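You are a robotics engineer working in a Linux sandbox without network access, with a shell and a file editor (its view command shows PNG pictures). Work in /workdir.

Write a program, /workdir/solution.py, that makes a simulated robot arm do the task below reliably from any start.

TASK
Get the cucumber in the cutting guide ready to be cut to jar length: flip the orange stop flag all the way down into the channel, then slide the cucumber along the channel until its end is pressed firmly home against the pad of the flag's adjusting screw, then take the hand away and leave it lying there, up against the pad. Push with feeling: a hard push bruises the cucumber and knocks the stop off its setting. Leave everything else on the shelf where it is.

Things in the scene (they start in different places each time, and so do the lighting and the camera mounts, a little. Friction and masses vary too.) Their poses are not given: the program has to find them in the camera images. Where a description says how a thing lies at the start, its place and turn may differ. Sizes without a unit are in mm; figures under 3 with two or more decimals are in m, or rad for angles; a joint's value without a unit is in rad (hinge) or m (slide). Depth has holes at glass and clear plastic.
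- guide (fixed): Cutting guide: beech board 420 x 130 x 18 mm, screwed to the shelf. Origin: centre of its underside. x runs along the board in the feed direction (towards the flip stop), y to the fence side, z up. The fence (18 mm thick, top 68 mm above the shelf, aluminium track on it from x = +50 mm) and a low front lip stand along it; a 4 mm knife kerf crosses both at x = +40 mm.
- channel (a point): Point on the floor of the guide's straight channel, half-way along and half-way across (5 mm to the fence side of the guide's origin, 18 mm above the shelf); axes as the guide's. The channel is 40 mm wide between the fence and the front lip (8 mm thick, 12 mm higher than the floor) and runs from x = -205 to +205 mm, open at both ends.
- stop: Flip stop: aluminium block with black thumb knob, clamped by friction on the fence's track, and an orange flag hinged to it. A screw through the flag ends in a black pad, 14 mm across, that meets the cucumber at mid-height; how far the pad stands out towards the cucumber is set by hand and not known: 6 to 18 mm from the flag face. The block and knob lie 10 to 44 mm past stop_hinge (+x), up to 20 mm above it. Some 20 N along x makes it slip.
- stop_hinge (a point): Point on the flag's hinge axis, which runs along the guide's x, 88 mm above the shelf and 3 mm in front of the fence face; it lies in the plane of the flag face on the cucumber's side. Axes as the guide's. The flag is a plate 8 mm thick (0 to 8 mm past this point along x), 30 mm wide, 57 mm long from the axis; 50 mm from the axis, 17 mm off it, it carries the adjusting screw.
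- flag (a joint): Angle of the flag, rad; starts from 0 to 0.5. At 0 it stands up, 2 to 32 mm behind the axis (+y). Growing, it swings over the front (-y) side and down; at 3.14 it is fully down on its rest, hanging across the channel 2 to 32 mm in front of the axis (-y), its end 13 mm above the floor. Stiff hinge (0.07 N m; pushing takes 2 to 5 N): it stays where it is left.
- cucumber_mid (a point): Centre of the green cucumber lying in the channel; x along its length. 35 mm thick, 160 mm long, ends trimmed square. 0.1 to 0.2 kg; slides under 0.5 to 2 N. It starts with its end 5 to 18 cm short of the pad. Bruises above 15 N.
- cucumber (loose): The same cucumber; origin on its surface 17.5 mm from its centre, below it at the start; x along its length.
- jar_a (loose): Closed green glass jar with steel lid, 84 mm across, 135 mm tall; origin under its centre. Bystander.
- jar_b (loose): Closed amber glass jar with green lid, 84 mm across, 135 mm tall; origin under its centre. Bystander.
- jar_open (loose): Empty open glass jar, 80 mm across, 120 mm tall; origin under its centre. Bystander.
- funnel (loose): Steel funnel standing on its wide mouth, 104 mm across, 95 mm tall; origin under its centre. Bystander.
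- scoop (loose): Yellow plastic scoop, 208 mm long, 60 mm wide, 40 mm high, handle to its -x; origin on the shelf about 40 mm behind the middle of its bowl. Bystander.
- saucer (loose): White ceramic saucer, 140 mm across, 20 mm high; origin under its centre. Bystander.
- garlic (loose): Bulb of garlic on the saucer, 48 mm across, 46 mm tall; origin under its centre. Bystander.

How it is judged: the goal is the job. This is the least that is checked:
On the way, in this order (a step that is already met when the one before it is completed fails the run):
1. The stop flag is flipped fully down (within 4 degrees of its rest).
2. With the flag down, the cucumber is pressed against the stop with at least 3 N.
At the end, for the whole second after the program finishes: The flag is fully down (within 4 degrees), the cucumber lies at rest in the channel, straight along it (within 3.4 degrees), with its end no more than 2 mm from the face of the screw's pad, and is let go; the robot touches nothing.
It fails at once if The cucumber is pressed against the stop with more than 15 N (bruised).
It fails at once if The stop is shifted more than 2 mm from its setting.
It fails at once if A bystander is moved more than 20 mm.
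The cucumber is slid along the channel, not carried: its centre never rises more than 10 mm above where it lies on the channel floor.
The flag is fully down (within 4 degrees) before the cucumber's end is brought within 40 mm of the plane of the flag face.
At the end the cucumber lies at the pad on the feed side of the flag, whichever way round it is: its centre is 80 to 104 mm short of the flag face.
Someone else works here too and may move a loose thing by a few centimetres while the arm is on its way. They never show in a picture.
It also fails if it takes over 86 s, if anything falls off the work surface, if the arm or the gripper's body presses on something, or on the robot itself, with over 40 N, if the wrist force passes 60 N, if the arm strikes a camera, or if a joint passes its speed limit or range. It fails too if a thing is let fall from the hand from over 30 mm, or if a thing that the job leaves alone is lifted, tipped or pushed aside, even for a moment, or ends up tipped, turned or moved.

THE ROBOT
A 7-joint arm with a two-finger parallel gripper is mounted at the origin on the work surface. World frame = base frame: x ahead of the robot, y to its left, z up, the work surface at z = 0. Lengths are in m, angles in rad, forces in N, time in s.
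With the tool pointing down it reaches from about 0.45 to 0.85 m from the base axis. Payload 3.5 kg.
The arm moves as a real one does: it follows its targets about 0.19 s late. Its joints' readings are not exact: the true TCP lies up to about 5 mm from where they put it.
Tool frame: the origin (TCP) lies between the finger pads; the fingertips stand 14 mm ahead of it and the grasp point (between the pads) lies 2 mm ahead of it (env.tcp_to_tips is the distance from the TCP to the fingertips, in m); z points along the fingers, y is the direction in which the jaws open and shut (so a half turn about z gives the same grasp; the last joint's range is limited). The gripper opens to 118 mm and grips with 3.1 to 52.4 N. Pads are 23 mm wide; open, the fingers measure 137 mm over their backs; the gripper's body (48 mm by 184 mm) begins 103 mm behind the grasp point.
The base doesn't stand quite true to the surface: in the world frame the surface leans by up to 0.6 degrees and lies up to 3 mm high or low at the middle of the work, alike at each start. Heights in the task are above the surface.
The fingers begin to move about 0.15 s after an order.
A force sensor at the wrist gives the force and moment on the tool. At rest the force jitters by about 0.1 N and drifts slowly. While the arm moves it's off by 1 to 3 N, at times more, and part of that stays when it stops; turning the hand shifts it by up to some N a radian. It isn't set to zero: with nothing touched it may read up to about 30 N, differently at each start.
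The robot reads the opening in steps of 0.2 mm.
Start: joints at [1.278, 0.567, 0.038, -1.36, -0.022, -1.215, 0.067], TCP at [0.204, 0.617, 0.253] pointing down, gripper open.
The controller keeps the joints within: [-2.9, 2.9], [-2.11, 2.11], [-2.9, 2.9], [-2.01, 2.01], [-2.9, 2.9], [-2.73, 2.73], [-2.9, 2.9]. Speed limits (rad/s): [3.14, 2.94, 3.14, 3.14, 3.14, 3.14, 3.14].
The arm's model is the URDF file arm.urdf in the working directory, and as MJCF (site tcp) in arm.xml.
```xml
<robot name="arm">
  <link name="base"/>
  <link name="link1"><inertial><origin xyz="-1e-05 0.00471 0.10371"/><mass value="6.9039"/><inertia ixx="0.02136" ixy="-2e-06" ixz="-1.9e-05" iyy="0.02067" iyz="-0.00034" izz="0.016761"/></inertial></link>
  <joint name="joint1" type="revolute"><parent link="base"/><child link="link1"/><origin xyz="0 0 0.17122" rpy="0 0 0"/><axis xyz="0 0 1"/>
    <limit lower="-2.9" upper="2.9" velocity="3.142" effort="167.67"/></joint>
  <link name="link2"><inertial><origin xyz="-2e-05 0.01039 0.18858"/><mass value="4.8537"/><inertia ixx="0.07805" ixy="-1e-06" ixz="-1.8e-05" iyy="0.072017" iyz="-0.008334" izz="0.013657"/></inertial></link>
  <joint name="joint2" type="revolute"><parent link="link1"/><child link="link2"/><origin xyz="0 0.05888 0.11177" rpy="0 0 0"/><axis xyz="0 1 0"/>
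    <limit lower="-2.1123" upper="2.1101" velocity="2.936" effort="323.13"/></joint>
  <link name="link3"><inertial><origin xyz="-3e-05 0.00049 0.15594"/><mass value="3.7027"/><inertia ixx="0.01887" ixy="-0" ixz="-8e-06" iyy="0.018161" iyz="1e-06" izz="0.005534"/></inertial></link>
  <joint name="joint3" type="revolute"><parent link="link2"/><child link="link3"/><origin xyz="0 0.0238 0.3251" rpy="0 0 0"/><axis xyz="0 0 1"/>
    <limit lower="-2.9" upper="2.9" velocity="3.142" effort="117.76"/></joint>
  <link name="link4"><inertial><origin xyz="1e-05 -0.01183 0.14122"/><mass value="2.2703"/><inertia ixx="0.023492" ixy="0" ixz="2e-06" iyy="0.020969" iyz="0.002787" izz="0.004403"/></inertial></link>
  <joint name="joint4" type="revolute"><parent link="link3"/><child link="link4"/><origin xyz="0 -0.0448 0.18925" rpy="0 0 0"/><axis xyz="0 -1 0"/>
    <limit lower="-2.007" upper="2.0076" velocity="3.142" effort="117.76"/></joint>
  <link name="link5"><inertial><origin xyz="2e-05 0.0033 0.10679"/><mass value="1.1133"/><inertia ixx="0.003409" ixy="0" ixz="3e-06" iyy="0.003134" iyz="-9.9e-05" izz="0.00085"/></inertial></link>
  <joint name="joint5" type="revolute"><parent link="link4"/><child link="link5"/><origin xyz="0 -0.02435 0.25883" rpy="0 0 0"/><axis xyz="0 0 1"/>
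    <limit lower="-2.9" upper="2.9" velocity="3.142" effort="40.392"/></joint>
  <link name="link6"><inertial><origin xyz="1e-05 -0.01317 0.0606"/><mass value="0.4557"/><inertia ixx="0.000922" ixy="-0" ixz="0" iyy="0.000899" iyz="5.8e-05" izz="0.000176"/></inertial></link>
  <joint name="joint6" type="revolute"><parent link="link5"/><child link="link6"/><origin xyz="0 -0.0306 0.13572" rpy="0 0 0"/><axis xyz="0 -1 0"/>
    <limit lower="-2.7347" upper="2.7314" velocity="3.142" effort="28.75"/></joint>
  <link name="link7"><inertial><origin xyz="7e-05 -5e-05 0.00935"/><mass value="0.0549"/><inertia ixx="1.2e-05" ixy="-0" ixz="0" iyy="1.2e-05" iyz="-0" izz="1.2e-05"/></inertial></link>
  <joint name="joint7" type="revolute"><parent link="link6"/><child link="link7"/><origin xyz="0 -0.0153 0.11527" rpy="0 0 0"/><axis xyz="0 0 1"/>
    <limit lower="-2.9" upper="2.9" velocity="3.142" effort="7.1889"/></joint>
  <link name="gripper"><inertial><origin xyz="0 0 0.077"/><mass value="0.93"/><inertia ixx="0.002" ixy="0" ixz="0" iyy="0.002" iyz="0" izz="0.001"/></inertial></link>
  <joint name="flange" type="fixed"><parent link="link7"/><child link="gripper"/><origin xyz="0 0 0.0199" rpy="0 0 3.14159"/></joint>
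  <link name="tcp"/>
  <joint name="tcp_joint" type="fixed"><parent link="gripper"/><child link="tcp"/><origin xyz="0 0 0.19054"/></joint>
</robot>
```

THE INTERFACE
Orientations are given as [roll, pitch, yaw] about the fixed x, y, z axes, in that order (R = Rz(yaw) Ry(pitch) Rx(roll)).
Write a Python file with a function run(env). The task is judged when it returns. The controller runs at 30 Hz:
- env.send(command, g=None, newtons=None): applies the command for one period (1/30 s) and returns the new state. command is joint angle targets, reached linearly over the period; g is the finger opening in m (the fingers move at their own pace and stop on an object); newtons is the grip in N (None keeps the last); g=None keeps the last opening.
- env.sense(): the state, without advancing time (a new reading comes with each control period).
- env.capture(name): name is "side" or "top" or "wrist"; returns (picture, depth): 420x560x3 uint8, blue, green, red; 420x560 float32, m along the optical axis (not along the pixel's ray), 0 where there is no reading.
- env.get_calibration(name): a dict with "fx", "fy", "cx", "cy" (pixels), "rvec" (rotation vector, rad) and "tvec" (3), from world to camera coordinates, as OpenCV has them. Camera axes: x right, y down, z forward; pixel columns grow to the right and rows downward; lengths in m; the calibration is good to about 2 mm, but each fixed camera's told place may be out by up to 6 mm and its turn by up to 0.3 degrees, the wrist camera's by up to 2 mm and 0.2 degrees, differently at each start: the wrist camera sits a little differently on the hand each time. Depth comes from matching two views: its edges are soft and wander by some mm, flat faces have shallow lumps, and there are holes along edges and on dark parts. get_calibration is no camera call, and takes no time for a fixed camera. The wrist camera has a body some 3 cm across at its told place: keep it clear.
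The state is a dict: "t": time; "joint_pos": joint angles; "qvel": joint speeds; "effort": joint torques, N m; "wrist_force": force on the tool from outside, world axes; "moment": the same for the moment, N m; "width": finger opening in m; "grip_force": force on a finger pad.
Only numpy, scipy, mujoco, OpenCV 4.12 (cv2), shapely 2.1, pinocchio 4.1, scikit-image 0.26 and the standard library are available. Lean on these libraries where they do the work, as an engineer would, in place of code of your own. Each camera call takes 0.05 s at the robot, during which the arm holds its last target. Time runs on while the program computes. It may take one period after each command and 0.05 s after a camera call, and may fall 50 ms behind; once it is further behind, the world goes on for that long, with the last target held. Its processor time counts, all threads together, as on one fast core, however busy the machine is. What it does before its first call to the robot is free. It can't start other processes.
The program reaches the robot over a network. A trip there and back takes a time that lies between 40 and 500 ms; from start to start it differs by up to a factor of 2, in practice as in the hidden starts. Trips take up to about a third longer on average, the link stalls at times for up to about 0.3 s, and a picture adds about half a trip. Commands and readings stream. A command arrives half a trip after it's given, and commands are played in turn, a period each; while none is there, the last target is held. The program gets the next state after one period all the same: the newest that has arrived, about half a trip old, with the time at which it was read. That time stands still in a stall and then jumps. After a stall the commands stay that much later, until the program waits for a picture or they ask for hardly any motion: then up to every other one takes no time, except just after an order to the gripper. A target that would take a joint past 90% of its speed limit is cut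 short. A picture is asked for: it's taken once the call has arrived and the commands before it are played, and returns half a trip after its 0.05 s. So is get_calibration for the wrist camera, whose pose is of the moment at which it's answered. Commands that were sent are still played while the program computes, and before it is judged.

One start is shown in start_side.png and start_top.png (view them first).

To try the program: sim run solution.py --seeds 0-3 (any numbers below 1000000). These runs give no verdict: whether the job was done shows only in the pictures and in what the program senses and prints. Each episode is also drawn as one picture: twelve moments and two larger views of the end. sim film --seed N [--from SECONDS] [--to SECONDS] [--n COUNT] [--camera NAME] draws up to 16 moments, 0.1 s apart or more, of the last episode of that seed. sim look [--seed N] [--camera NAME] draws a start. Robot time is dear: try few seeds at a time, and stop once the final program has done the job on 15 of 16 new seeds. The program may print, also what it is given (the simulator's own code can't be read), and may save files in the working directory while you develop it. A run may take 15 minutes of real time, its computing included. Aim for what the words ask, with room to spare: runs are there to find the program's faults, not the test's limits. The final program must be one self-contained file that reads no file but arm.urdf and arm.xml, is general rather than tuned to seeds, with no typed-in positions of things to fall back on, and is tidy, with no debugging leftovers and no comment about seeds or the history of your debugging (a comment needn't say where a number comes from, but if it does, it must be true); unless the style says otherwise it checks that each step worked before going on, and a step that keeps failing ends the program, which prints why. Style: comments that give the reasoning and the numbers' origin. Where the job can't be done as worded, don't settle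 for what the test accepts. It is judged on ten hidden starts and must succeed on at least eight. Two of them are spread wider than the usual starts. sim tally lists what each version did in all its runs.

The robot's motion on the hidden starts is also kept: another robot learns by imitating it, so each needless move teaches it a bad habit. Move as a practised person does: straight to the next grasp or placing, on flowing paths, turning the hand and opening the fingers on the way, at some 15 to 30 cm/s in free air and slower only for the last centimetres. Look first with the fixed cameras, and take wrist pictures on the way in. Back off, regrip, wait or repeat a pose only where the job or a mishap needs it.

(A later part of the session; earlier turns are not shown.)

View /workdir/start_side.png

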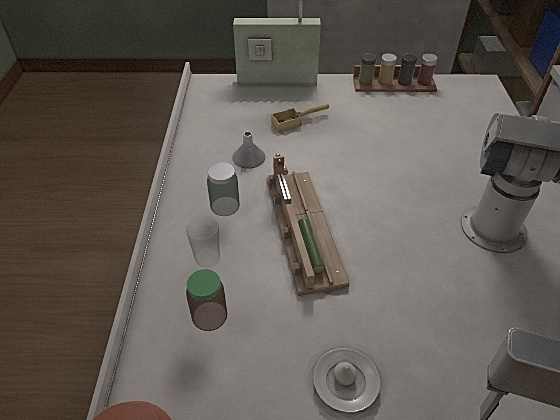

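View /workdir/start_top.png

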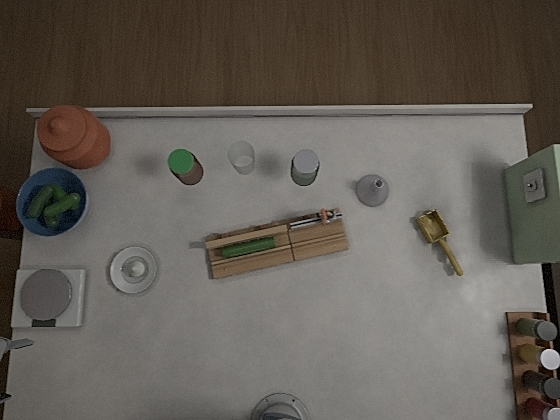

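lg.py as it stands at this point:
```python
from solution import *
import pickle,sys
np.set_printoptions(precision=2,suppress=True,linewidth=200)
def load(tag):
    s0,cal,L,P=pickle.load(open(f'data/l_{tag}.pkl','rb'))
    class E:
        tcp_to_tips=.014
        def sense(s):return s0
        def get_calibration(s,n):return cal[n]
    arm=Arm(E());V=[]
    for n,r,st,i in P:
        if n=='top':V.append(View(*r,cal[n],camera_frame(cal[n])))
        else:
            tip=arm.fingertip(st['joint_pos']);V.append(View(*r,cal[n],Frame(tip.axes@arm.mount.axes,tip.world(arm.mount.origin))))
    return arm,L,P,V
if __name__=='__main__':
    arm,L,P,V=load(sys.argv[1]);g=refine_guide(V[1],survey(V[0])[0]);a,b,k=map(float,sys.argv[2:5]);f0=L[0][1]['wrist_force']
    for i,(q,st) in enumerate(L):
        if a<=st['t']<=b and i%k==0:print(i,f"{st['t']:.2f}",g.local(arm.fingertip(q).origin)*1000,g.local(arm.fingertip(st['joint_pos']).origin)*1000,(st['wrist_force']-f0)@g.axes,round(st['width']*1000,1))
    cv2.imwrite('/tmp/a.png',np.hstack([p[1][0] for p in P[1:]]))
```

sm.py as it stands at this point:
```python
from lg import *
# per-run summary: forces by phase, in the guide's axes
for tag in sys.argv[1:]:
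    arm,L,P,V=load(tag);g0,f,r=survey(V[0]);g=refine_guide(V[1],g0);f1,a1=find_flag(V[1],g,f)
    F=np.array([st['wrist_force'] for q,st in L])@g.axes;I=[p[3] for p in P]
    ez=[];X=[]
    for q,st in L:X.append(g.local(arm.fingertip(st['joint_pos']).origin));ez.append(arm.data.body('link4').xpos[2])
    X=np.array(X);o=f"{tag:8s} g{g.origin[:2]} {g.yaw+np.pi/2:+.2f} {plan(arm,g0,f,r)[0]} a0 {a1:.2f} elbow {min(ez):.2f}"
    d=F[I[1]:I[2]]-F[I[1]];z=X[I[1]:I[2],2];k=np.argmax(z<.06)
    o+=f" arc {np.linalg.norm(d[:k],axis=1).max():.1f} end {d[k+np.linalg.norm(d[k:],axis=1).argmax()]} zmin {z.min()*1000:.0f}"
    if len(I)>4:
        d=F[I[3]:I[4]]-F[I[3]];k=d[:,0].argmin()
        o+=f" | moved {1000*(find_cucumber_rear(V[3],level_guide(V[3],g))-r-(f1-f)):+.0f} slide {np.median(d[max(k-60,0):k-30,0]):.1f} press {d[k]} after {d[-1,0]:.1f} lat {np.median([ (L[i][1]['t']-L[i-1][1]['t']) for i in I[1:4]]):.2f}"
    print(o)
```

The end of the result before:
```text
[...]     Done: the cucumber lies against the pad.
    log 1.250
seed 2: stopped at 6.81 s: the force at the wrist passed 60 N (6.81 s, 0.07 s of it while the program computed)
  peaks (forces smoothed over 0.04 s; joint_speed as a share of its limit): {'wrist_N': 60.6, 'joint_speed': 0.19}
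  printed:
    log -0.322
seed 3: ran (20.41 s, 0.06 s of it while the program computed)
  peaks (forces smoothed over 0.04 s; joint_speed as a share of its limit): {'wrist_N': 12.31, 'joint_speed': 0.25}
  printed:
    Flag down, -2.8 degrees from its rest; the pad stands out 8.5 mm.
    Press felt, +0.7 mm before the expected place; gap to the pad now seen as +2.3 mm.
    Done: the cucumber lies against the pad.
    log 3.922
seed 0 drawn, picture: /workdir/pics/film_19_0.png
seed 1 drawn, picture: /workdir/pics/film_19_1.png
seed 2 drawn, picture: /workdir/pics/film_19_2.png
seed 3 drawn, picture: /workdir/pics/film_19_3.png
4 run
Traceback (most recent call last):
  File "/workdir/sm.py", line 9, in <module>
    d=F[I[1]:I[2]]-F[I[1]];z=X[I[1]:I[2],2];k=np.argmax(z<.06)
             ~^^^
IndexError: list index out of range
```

```bash
cd /workdir; python lg.py 4.313 5.2 7.5 2; python lg.py -0.322 5.8 7 2;cp /tmp/a.png /tmp/a2.png; python lg.py 1.250 5.3 9.6 3; python lg.py 3.922 5.3 9.8 3; python sm.py 1.250 3.922
python - <<'E'
from lg import *
for t in ['4.313','-0.322','1.250','3.922']:
    arm,L,P,V=load(t);g0,f,r=survey(V[0]);g=refine_guide(V[1],g0);print(f,find_flag(V[1],g,f))
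E
```

View /tmp/a.png

```text
128 5.20 [162.78  68.29 191.09] [162.21  69.14 191.59] [ 0.09 -0.07 -0.17] 0.4
130 5.28 [162.83  67.96 190.67] [162.35  68.93 191.49] [0.05 0.02 0.01] 0.4
132 5.33 [163.03  66.67 189.02] [162.41  68.74 191.37] [-0.09  0.04 -0.06] 0.4
134 5.41 [163.45  63.85 185.37] [162.52  68.63 191.29] [-0.26 -0.01 -0.08] 0.4
136 5.47 [164.13  59.33 179.57] [162.59  68.32 191.12] [-0.1   0.16  0.11] 0.4
138 5.53 [165.01  53.54 172.11] [162.62  67.31 190.62] [-0.05  0.58  0.25] 0.4
140 5.61 [165.97  47.13 163.86] [163.65  66.07 188.88] [0.07 0.1  0.54] 0.4
142 5.67 [166.95  40.61 155.47] [164.61  64.88 186.32] [0.08 1.03 0.85] 0.4
144 5.75 [167.93  34.1  147.09] [165.42  60.36 180.5 ] [0.51 0.55 0.68] 0.4
146 5.78 [168.91  27.58 138.7 ] [165.65  58.08 177.49] [0.86 0.75 0.83] 0.4
148 5.88 [169.9   21.06 130.31] [166.13  50.68 167.69] [0.49 0.55 0.63] 0.4
150 5.94 [170.88  14.55 121.93] [166.54  44.59 159.68] [-0.28  0.81  0.45] 0.4
152 6.01 [171.86   8.03 113.54] [167.01  38.28 151.39] [-0.62  0.14  0.57] 0.4
154 6.06 [172.84   1.51 105.15] [167.94  33.82 145.32] [2.41 2.42 5.71] 0.4
156 6.14 [173.82  -5.01  96.77] [170.71  26.68 136.13] [4.77 1.07 9.81] 0.4
158 6.21 [174.8  -11.5   88.39] [172.71  20.2  128.85] [ 7.63 -0.49 13.35] 0.4
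160 6.28 [175.74 -17.62  80.17] [174.66  13.39 121.63] [ 9.47 -3.29 16.66] 0.4
162 6.33 [176.54 -22.46  72.48] [176.28   6.85 115.18] [11.73 -6.75 19.98] 0.4
164 6.41 [177.12 -25.2   65.8 ] [178.    -2.75 106.41] [ 12.98 -13.37  20.52] 0.4
166 6.47 [176.54 -22.46  72.48] [178.77 -10.97  98.94] [ 14.42 -16.99  15.43] 0.4
168 6.54 [175.74 -17.62  80.17] [179.79 -17.82  89.89] [ 10.69 -10.9   11.72] 0.4
170 6.60 [174.8  -11.5   88.39] [180.56 -22.22  83.48] [  5.23 -16.74  11.5 ] 0.4
172 6.67 [173.82  -5.01  96.77] [181.   -25.58  77.8 ] [  3.33 -10.23   4.07] 0.4
174 6.74 [172.84   1.51 105.15] [180.91 -26.18  76.57] [ 6.7  -8.22  0.28] 0.4
176 6.81 [171.86   8.03 113.54] [180.1  -24.88  79.12] [ 16.92 -12.65  -1.84] 0.4
178 6.87 [170.88  14.55 121.93] [179.47 -22.62  83.49] [ 19.   -13.79   0.63] 0.4
180 6.94 [169.9   21.06 130.31] [178.78 -18.04  90.85] [ 0.99 -2.42 -0.9 ] 0.4
182 7.01 [168.91  27.58 138.7 ] [177.58  -9.17  98.89] [0.21 0.56 0.2 ] 0.4
184 7.06 [167.93  34.1  147.09] [176.22  -3.76 104.71] [-0.07 -0.04  0.12] 0.4
186 7.14 [166.95  40.61 155.47] [174.52   4.01 114.41] [-0.44 -0.36  0.69] 0.4
188 7.21 [165.97  47.13 163.86] [173.42  10.29 122.23] [-0.17 -0.34 -0.08] 0.4
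190 7.28 [165.01  53.54 172.11] [172.29  16.68 130.09] [ 0.29 -0.08 -0.8 ] 0.4
192 7.35 [164.13  59.33 179.57] [171.06  23.99 139.04] [-0.19  0.58  0.38] 0.4
194 7.40 [163.45  63.85 185.37] [170.24  28.84 145.02] [-0.33 -0.34  0.64] 0.4
196 7.47 [163.03  66.67 189.01] [169.02  36.25 154.07] [-0.49 -0.46 -0.05] 0.4
150 5.85 [156.39  61.53 176.62] [155.52  71.39 192.9 ] [0.33 0.07 0.32] 0.4
152 5.90 [156.72  56.36 167.93] [155.63  71.11 192.3 ] [0.17 0.22 0.41] 0.4
154 5.97 [157.07  50.92 158.79] [155.82  69.91 189.94] [-0.07  0.14  0.38] 0.4
156 6.07 [157.42  45.46 149.63] [156.09  66.6  183.99] [ 0.24 -0.18  0.9 ] 0.4
158 6.10 [157.76  40.   140.47] [156.17  64.87 180.99] [0.14 0.07 0.16] 0.4
160 6.19 [158.11  34.55 131.32] [156.35  59.09 171.11] [0.26 0.02 0.28] 0.4
162 6.26 [158.45  29.09 122.16] [156.57  54.28 163.17] [1.09 0.32 0.31] 0.4
164 6.32 [158.8   23.64 113.  ] [156.86  49.92 156.04] [ 0.04 -0.02  0.19] 0.4
166 6.40 [159.15  18.18 103.84] [157.26  43.47 145.59] [ 0.54 -0.26 -0.14] 0.4
168 6.45 [159.49  12.73  94.68] [157.45  39.55 139.13] [0.03 0.48 0.54] 0.4
170 6.53 [159.84   7.27  85.52] [158.05  33.78 128.46] [0.25 3.72 2.54] 0.4
172 6.58 [160.19   1.81  76.36] [158.31  30.24 121.97] [0.31 2.6  2.09] 0.4
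174 6.66 [160.53  -3.63  67.32] [158.59  24.18 111.87] [0.95 1.65 1.78] 0.4
176 6.72 [160.85  -8.9   59.13] [158.81  19.38 103.88] [-0.55  2.38  1.17] 0.4
144 5.38 [140.59  61.54 130.54] [142.41  63.74 165.43] [ 0.1  -0.08 -0.29] 0.4
147 5.48 [140.39  57.87 127.91] [142.17  62.94 150.92] [-0.43  0.32 -0.02] 0.4
150 5.58 [140.34  52.2  131.05] [141.71  61.55 138.53] [-0.27  0.62 -0.51] 0.4
153 5.68 [140.34  45.44 135.05] [140.83  59.23 131.5 ] [-0.37  0.39 -0.42] 0.4
156 5.78 [140.34  38.1  137.94] [139.62  55.66 127.84] [0.65 5.95 6.44] 0.4
159 5.88 [140.34  30.38 139.62] [139.57  52.08 129.87] [0.91 3.9  1.7 ] 0.4
162 5.99 [140.34  22.5  140.03] [139.5   42.75 134.27] [-0.18  1.41 -0.43] 0.4
165 6.09 [140.34  14.65 139.19] [139.8   35.55 137.5 ] [-0.64  2.29 -0.07] 0.4
168 6.18 [140.34   7.02 137.13] [140.06  28.65 139.09] [-0.46  2.08  0.24] 0.4
171 6.28 [140.34  -0.19 133.9 ] [140.27  20.85 139.34] [-0.36  1.97  0.18] 0.4
174 6.38 [140.34  -6.82 129.59] [140.37  13.13 138.25] [-0.49  1.55  0.36] 0.4
177 6.49 [140.34 -12.81 124.4 ] [140.41   5.04 135.66] [0.07 1.76 0.41] 0.4
180 6.58 [140.34 -18.26 118.59] [140.4   -0.76 132.81] [-0.6   1.17  1.13] 0.4
183 6.68 [140.35 -23.19 112.33] [140.43  -7.84 128.02] [0.12 0.75 0.9 ] 0.4
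186 6.79 [140.35 -27.37 105.6 ] [140.35 -14.15 122.23] [-0.29  1.03  0.55] 0.4
189 6.88 [140.35 -30.52  98.35] [140.38 -19.07 116.84] [-0.29  1.43  1.37] 0.4
192 6.99 [140.35 -32.48  90.7 ] [140.37 -24.04 110.2 ] [-0.45  1.08  1.41] 0.4
195 7.09 [140.35 -33.21  82.83] [140.53 -27.47 104.62] [-0.68  0.67  1.37] 0.4
198 7.18 [140.35 -32.71  74.94] [140.66 -29.53  99.5 ] [-1.28  0.08  1.69] 0.4
201 7.29 [140.35 -30.99  67.22] [140.62 -31.36  90.72] [0.07 0.18 1.9 ] 0.4
204 7.39 [140.35 -28.12  59.86] [140.58 -32.09  81.68] [ 0.22 -0.35  1.66] 0.4
207 7.48 [140.35 -24.63  53.46] [140.41 -31.68  73.79] [-0.11 -0.18  2.04] 0.4
210 7.58 [140.35 -21.86  49.23] [140.38 -30.15  66.5 ] [-0.13 -0.68  1.68] 0.4
213 7.68 [140.35 -20.64  47.53] [140.47 -27.35  58.77] [ 0.24 -0.72  1.69] 0.4
216 7.78 [140.35 -20.47  47.3 ] [140.77 -24.85  53.06] [ 0.   -0.82  1.42] 0.4
219 7.88 [140.35 -20.33  47.11] [141.09 -23.09  49.49] [-0.42 -0.45  0.85] 0.4
222 7.98 [140.35 -19.74  46.33] [141.24 -22.16  47.98] [-0.43 -0.54  1.21] 0.4
225 8.08 [140.35 -19.09  45.46] [141.34 -21.68  47.52] [-0.84 -0.65  1.15] 0.4
228 8.18 [140.35 -18.63  44.85] [141.48 -21.44  46.88] [-0.36 -0.31  1.16] 0.4
231 8.28 [140.35 -18.18  44.25] [141.43 -21.47  45.79] [-0.03 -0.83  1.14] 0.4
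234 8.39 [140.35 -17.67  43.57] [140.74 -21.32  44.6 ] [ 0.48 -0.67  0.97] 0.4
237 8.48 [140.35 -17.13  42.85] [140.07 -21.13  43.74] [ 0.31 -0.52  0.74] 0.4
240 8.58 [140.35 -16.6   42.14] [139.51 -20.92  42.89] [ 0.1  -1.07  0.57] 0.4
243 8.68 [140.35 -16.08  41.45] [139.58 -20.05  42.37] [-0.06 -2.18 -1.17] 0.4
246 8.78 [140.35 -15.55  40.75] [139.63 -19.31  41.8 ] [-1.09 -2.56 -1.69] 0.4
249 8.88 [140.35 -15.02  40.03] [139.65 -18.43  41.25] [-0.83 -3.79 -3.01] 0.4
252 8.98 [140.35 -14.42  39.23] [139.7  -17.62  40.61] [-1.94 -3.75 -3.18] 0.4
255 9.07 [140.35 -14.05  38.74] [139.72 -17.26  40.18] [-2.69 -8.14  4.86] 0.4
258 9.19 [140.35 -14.42  38.94] [139.77 -16.96  39.78] [ -3.21 -11.61  11.69] 0.4
261 9.28 [140.35 -16.05  39.84] [140.02 -16.98  39.32] [ -3.47 -10.8   10.45] 0.4
264 9.39 [140.35 -19.32  41.65] [140.1  -17.04  39.08] [ -2.99 -10.39   9.86] 0.4
267 9.48 [140.27 -23.33  45.07] [140.06 -17.    39.07] [ -3.02 -10.32   9.97] 0.4
270 9.58 [139.94 -26.75  52.44] [140.12 -17.03  39.18] [ -2.93 -10.84   7.15] 0.4
144 5.39 [128.2   66.67 176.93] [131.03  67.48 190.93] [0.01 0.02 0.02] 0.4
147 5.49 [125.06  66.06 162.61] [131.01  67.39 188.53] [ 0.18  0.19 -0.01] 0.4
150 5.59 [121.65  65.36 147.12] [130.85  66.71 181.99] [0.08 0.09 0.16] 0.4
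153 5.68 [118.57  64.2  133.74] [130.23  65.54 171.87] [ 0.21 -0.42  0.52] 0.4
156 5.80 [116.54  61.62 126.86] [126.61  64.67 155.64] [ 0.15 -0.21 -0.5 ] 0.4
159 5.89 [115.76  57.06 127.56] [123.45  63.63 143.03] [-0.6  -0.42 -0.28] 0.4
162 6.00 [115.66  50.98 131.82] [119.85  61.51 132.33] [-0.08 -0.51 -1.11] 0.4
165 6.08 [115.66  44.09 135.67] [117.85  58.74 128.  ] [ 0.05  0.14 -0.77] 0.4
168 6.19 [115.66  36.67 138.34] [116.51  54.57 126.83] [ 2.48  3.12 -0.85] 0.4
171 6.30 [115.66  28.9  139.79] [114.44  48.39 131.46] [ 0.9   1.62 -0.81] 0.4
174 6.39 [115.66  21.01 139.97] [112.82  42.74 135.52] [-0.11  1.9  -1.03] 0.4
177 6.50 [115.66  13.19 138.9 ] [113.08  34.96 138.49] [-0.54  1.65 -0.22] 0.4
180 6.60 [115.66   5.62 136.61] [113.92  27.07 139.44] [-0.76  1.86  0.69] 0.4
183 6.70 [115.66  -1.49 133.17] [114.82  19.03 139.21] [-1.    1.49  0.  ] 0.4
186 6.80 [115.66  -8.   128.68] [115.44  11.17 137.75] [-0.26  1.52 -0.06] 0.4
189 6.88 [115.67 -13.87 123.35] [115.7    4.94 135.65] [-0.18  1.33 -0.06] 0.4
192 6.99 [115.67 -19.23 117.45] [115.9   -2.62 131.76] [0.05 1.77 0.15] 0.4
195 7.08 [115.67 -24.05 111.12] [115.94  -8.49 127.53] [0.06 1.41 0.64] 0.4
198 7.18 [115.67 -28.07 104.3 ] [115.91 -14.33 122.16] [0.01 0.87 0.61] 0.4
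201 7.29 [115.67 -31.    96.96] [115.85 -20.09 115.71] [0.28 0.32 1.54] 0.4
204 7.32 [115.67 -32.73  89.25] [115.85 -21.31 114.19] [0.12 0.05 1.78] 0.4
207 7.49 [115.67 -33.23  81.36] [115.87 -27.94 104.2 ] [0.18 0.52 0.9 ] 0.4
210 7.59 [115.68 -32.5   73.49] [115.95 -29.67 100.3 ] [-0.65 -0.06  1.7 ] 0.4
213 7.69 [115.68 -30.57  65.83] [115.95 -31.26  93.92] [-0.18 -0.96  1.6 ] 0.4
216 7.79 [115.68 -27.52  58.58] [115.9  -32.11  85.49] [ 0.25 -0.56  1.71] 0.4
219 7.89 [115.67 -24.07  52.5 ] [115.91 -32.02  76.96] [ 0.39 -0.7   2.09] 0.4
222 8.00 [115.67 -21.57  48.76] [115.83 -30.65  68.24] [ 0.16 -1.04  1.46] 0.4
225 8.09 [115.67 -20.6   47.43] [115.84 -28.51  61.45] [-0.14 -0.66  1.3 ] 0.4
228 8.20 [115.67 -20.49  47.29] [116.12 -25.62  54.67] [ 0.14 -1.32  0.7 ] 0.4
231 8.30 [115.67 -20.29  47.03] [116.37 -23.51  50.41] [-0.23 -1.12  1.1 ] 0.4
234 8.38 [115.67 -20.04  46.69] [116.51 -22.51  48.68] [ 0.01 -0.88  0.66] 0.4
237 8.49 [115.67 -19.35  45.77] [116.63 -21.73  47.6 ] [-0.37 -1.01  0.38] 0.4
240 8.60 [115.67 -18.78  45.  ] [116.72 -21.43  47.11] [-0.36 -0.84  0.54] 0.4
243 8.69 [115.67 -18.39  44.48] [116.74 -21.34  46.42] [-0.13 -0.83  0.69] 0.4
246 8.78 [115.67 -17.98  43.94] [116.73 -21.42  45.49] [-0.19 -0.76  0.38] 0.4
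249 8.89 [115.67 -17.51  43.31] [116.29 -21.47  44.25] [ 0.56 -0.79  0.36] 0.4
252 8.99 [115.67 -17.01  42.64] [115.63 -21.38  43.4 ] [ 0.7  -0.65  0.52] 0.4
255 9.09 [115.67 -16.55  42.03] [115.34 -20.83  42.86] [ 1.4  -2.59 -1.48] 0.4
258 9.19 [115.67 -16.06  41.39] [115.32 -20.05  42.3 ] [ 1.86 -3.47 -2.43] 0.4
261 9.29 [115.67 -15.55  40.7 ] [115.34 -19.34  41.79] [ 1.98 -4.25 -3.28] 0.4
264 9.40 [115.67 -15.04  40.02] [115.37 -18.56  41.21] [ 1.7  -5.07 -4.57] 0.4
267 9.49 [115.67 -15.2   40.1 ] [115.36 -17.84  40.67] [ 1.59 -5.53 -4.02] 0.4
270 9.59 [115.67 -16.34  40.65] [115.4  -17.53  40.26] [ 1.01 -9.29  4.51] 0.4
273 9.69 [115.67 -19.16  42.05] [115.37 -17.47  40.14] [  0.51 -10.16   6.95] 0.4
276 9.79 [115.6  -23.08  45.08] [115.41 -17.44  40.16] [  0.51 -10.15   7.03] 0.4
1.250    g[0.54 0.01] +0.23 (0.0, 0.0) a0 0.26 elbow 0.67 arc 8.6 end [ -2.83 -11.97  11.68] zmin 39 | moved +1 slide -0.9 press [-8.04  0.23  1.07] after -0.0 lat 0.22
3.922    g[ 0.54 -0.08] +0.04 (0.0, 0.0) a0 0.22 elbow 0.69 arc 4.9 end [  0.45 -10.45   7.35] zmin 40 | moved -0 slide -0.5 press [-9.5   0.02  2.57] after -0.3 lat 0.22
0.1487611683639292 (np.float64(0.16563998306119482), np.float64(3.1497511144311967))
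0.14215702465570934 (np.float64(0.15747767284906872), np.float64(3.440601062349259))
0.1290055580465962 (np.float64(0.13630903247286572), np.float64(0.26141998721235404))
0.11856890319155702 (np.float64(0.11164537809657103), np.float64(0.2220411692777622))
```

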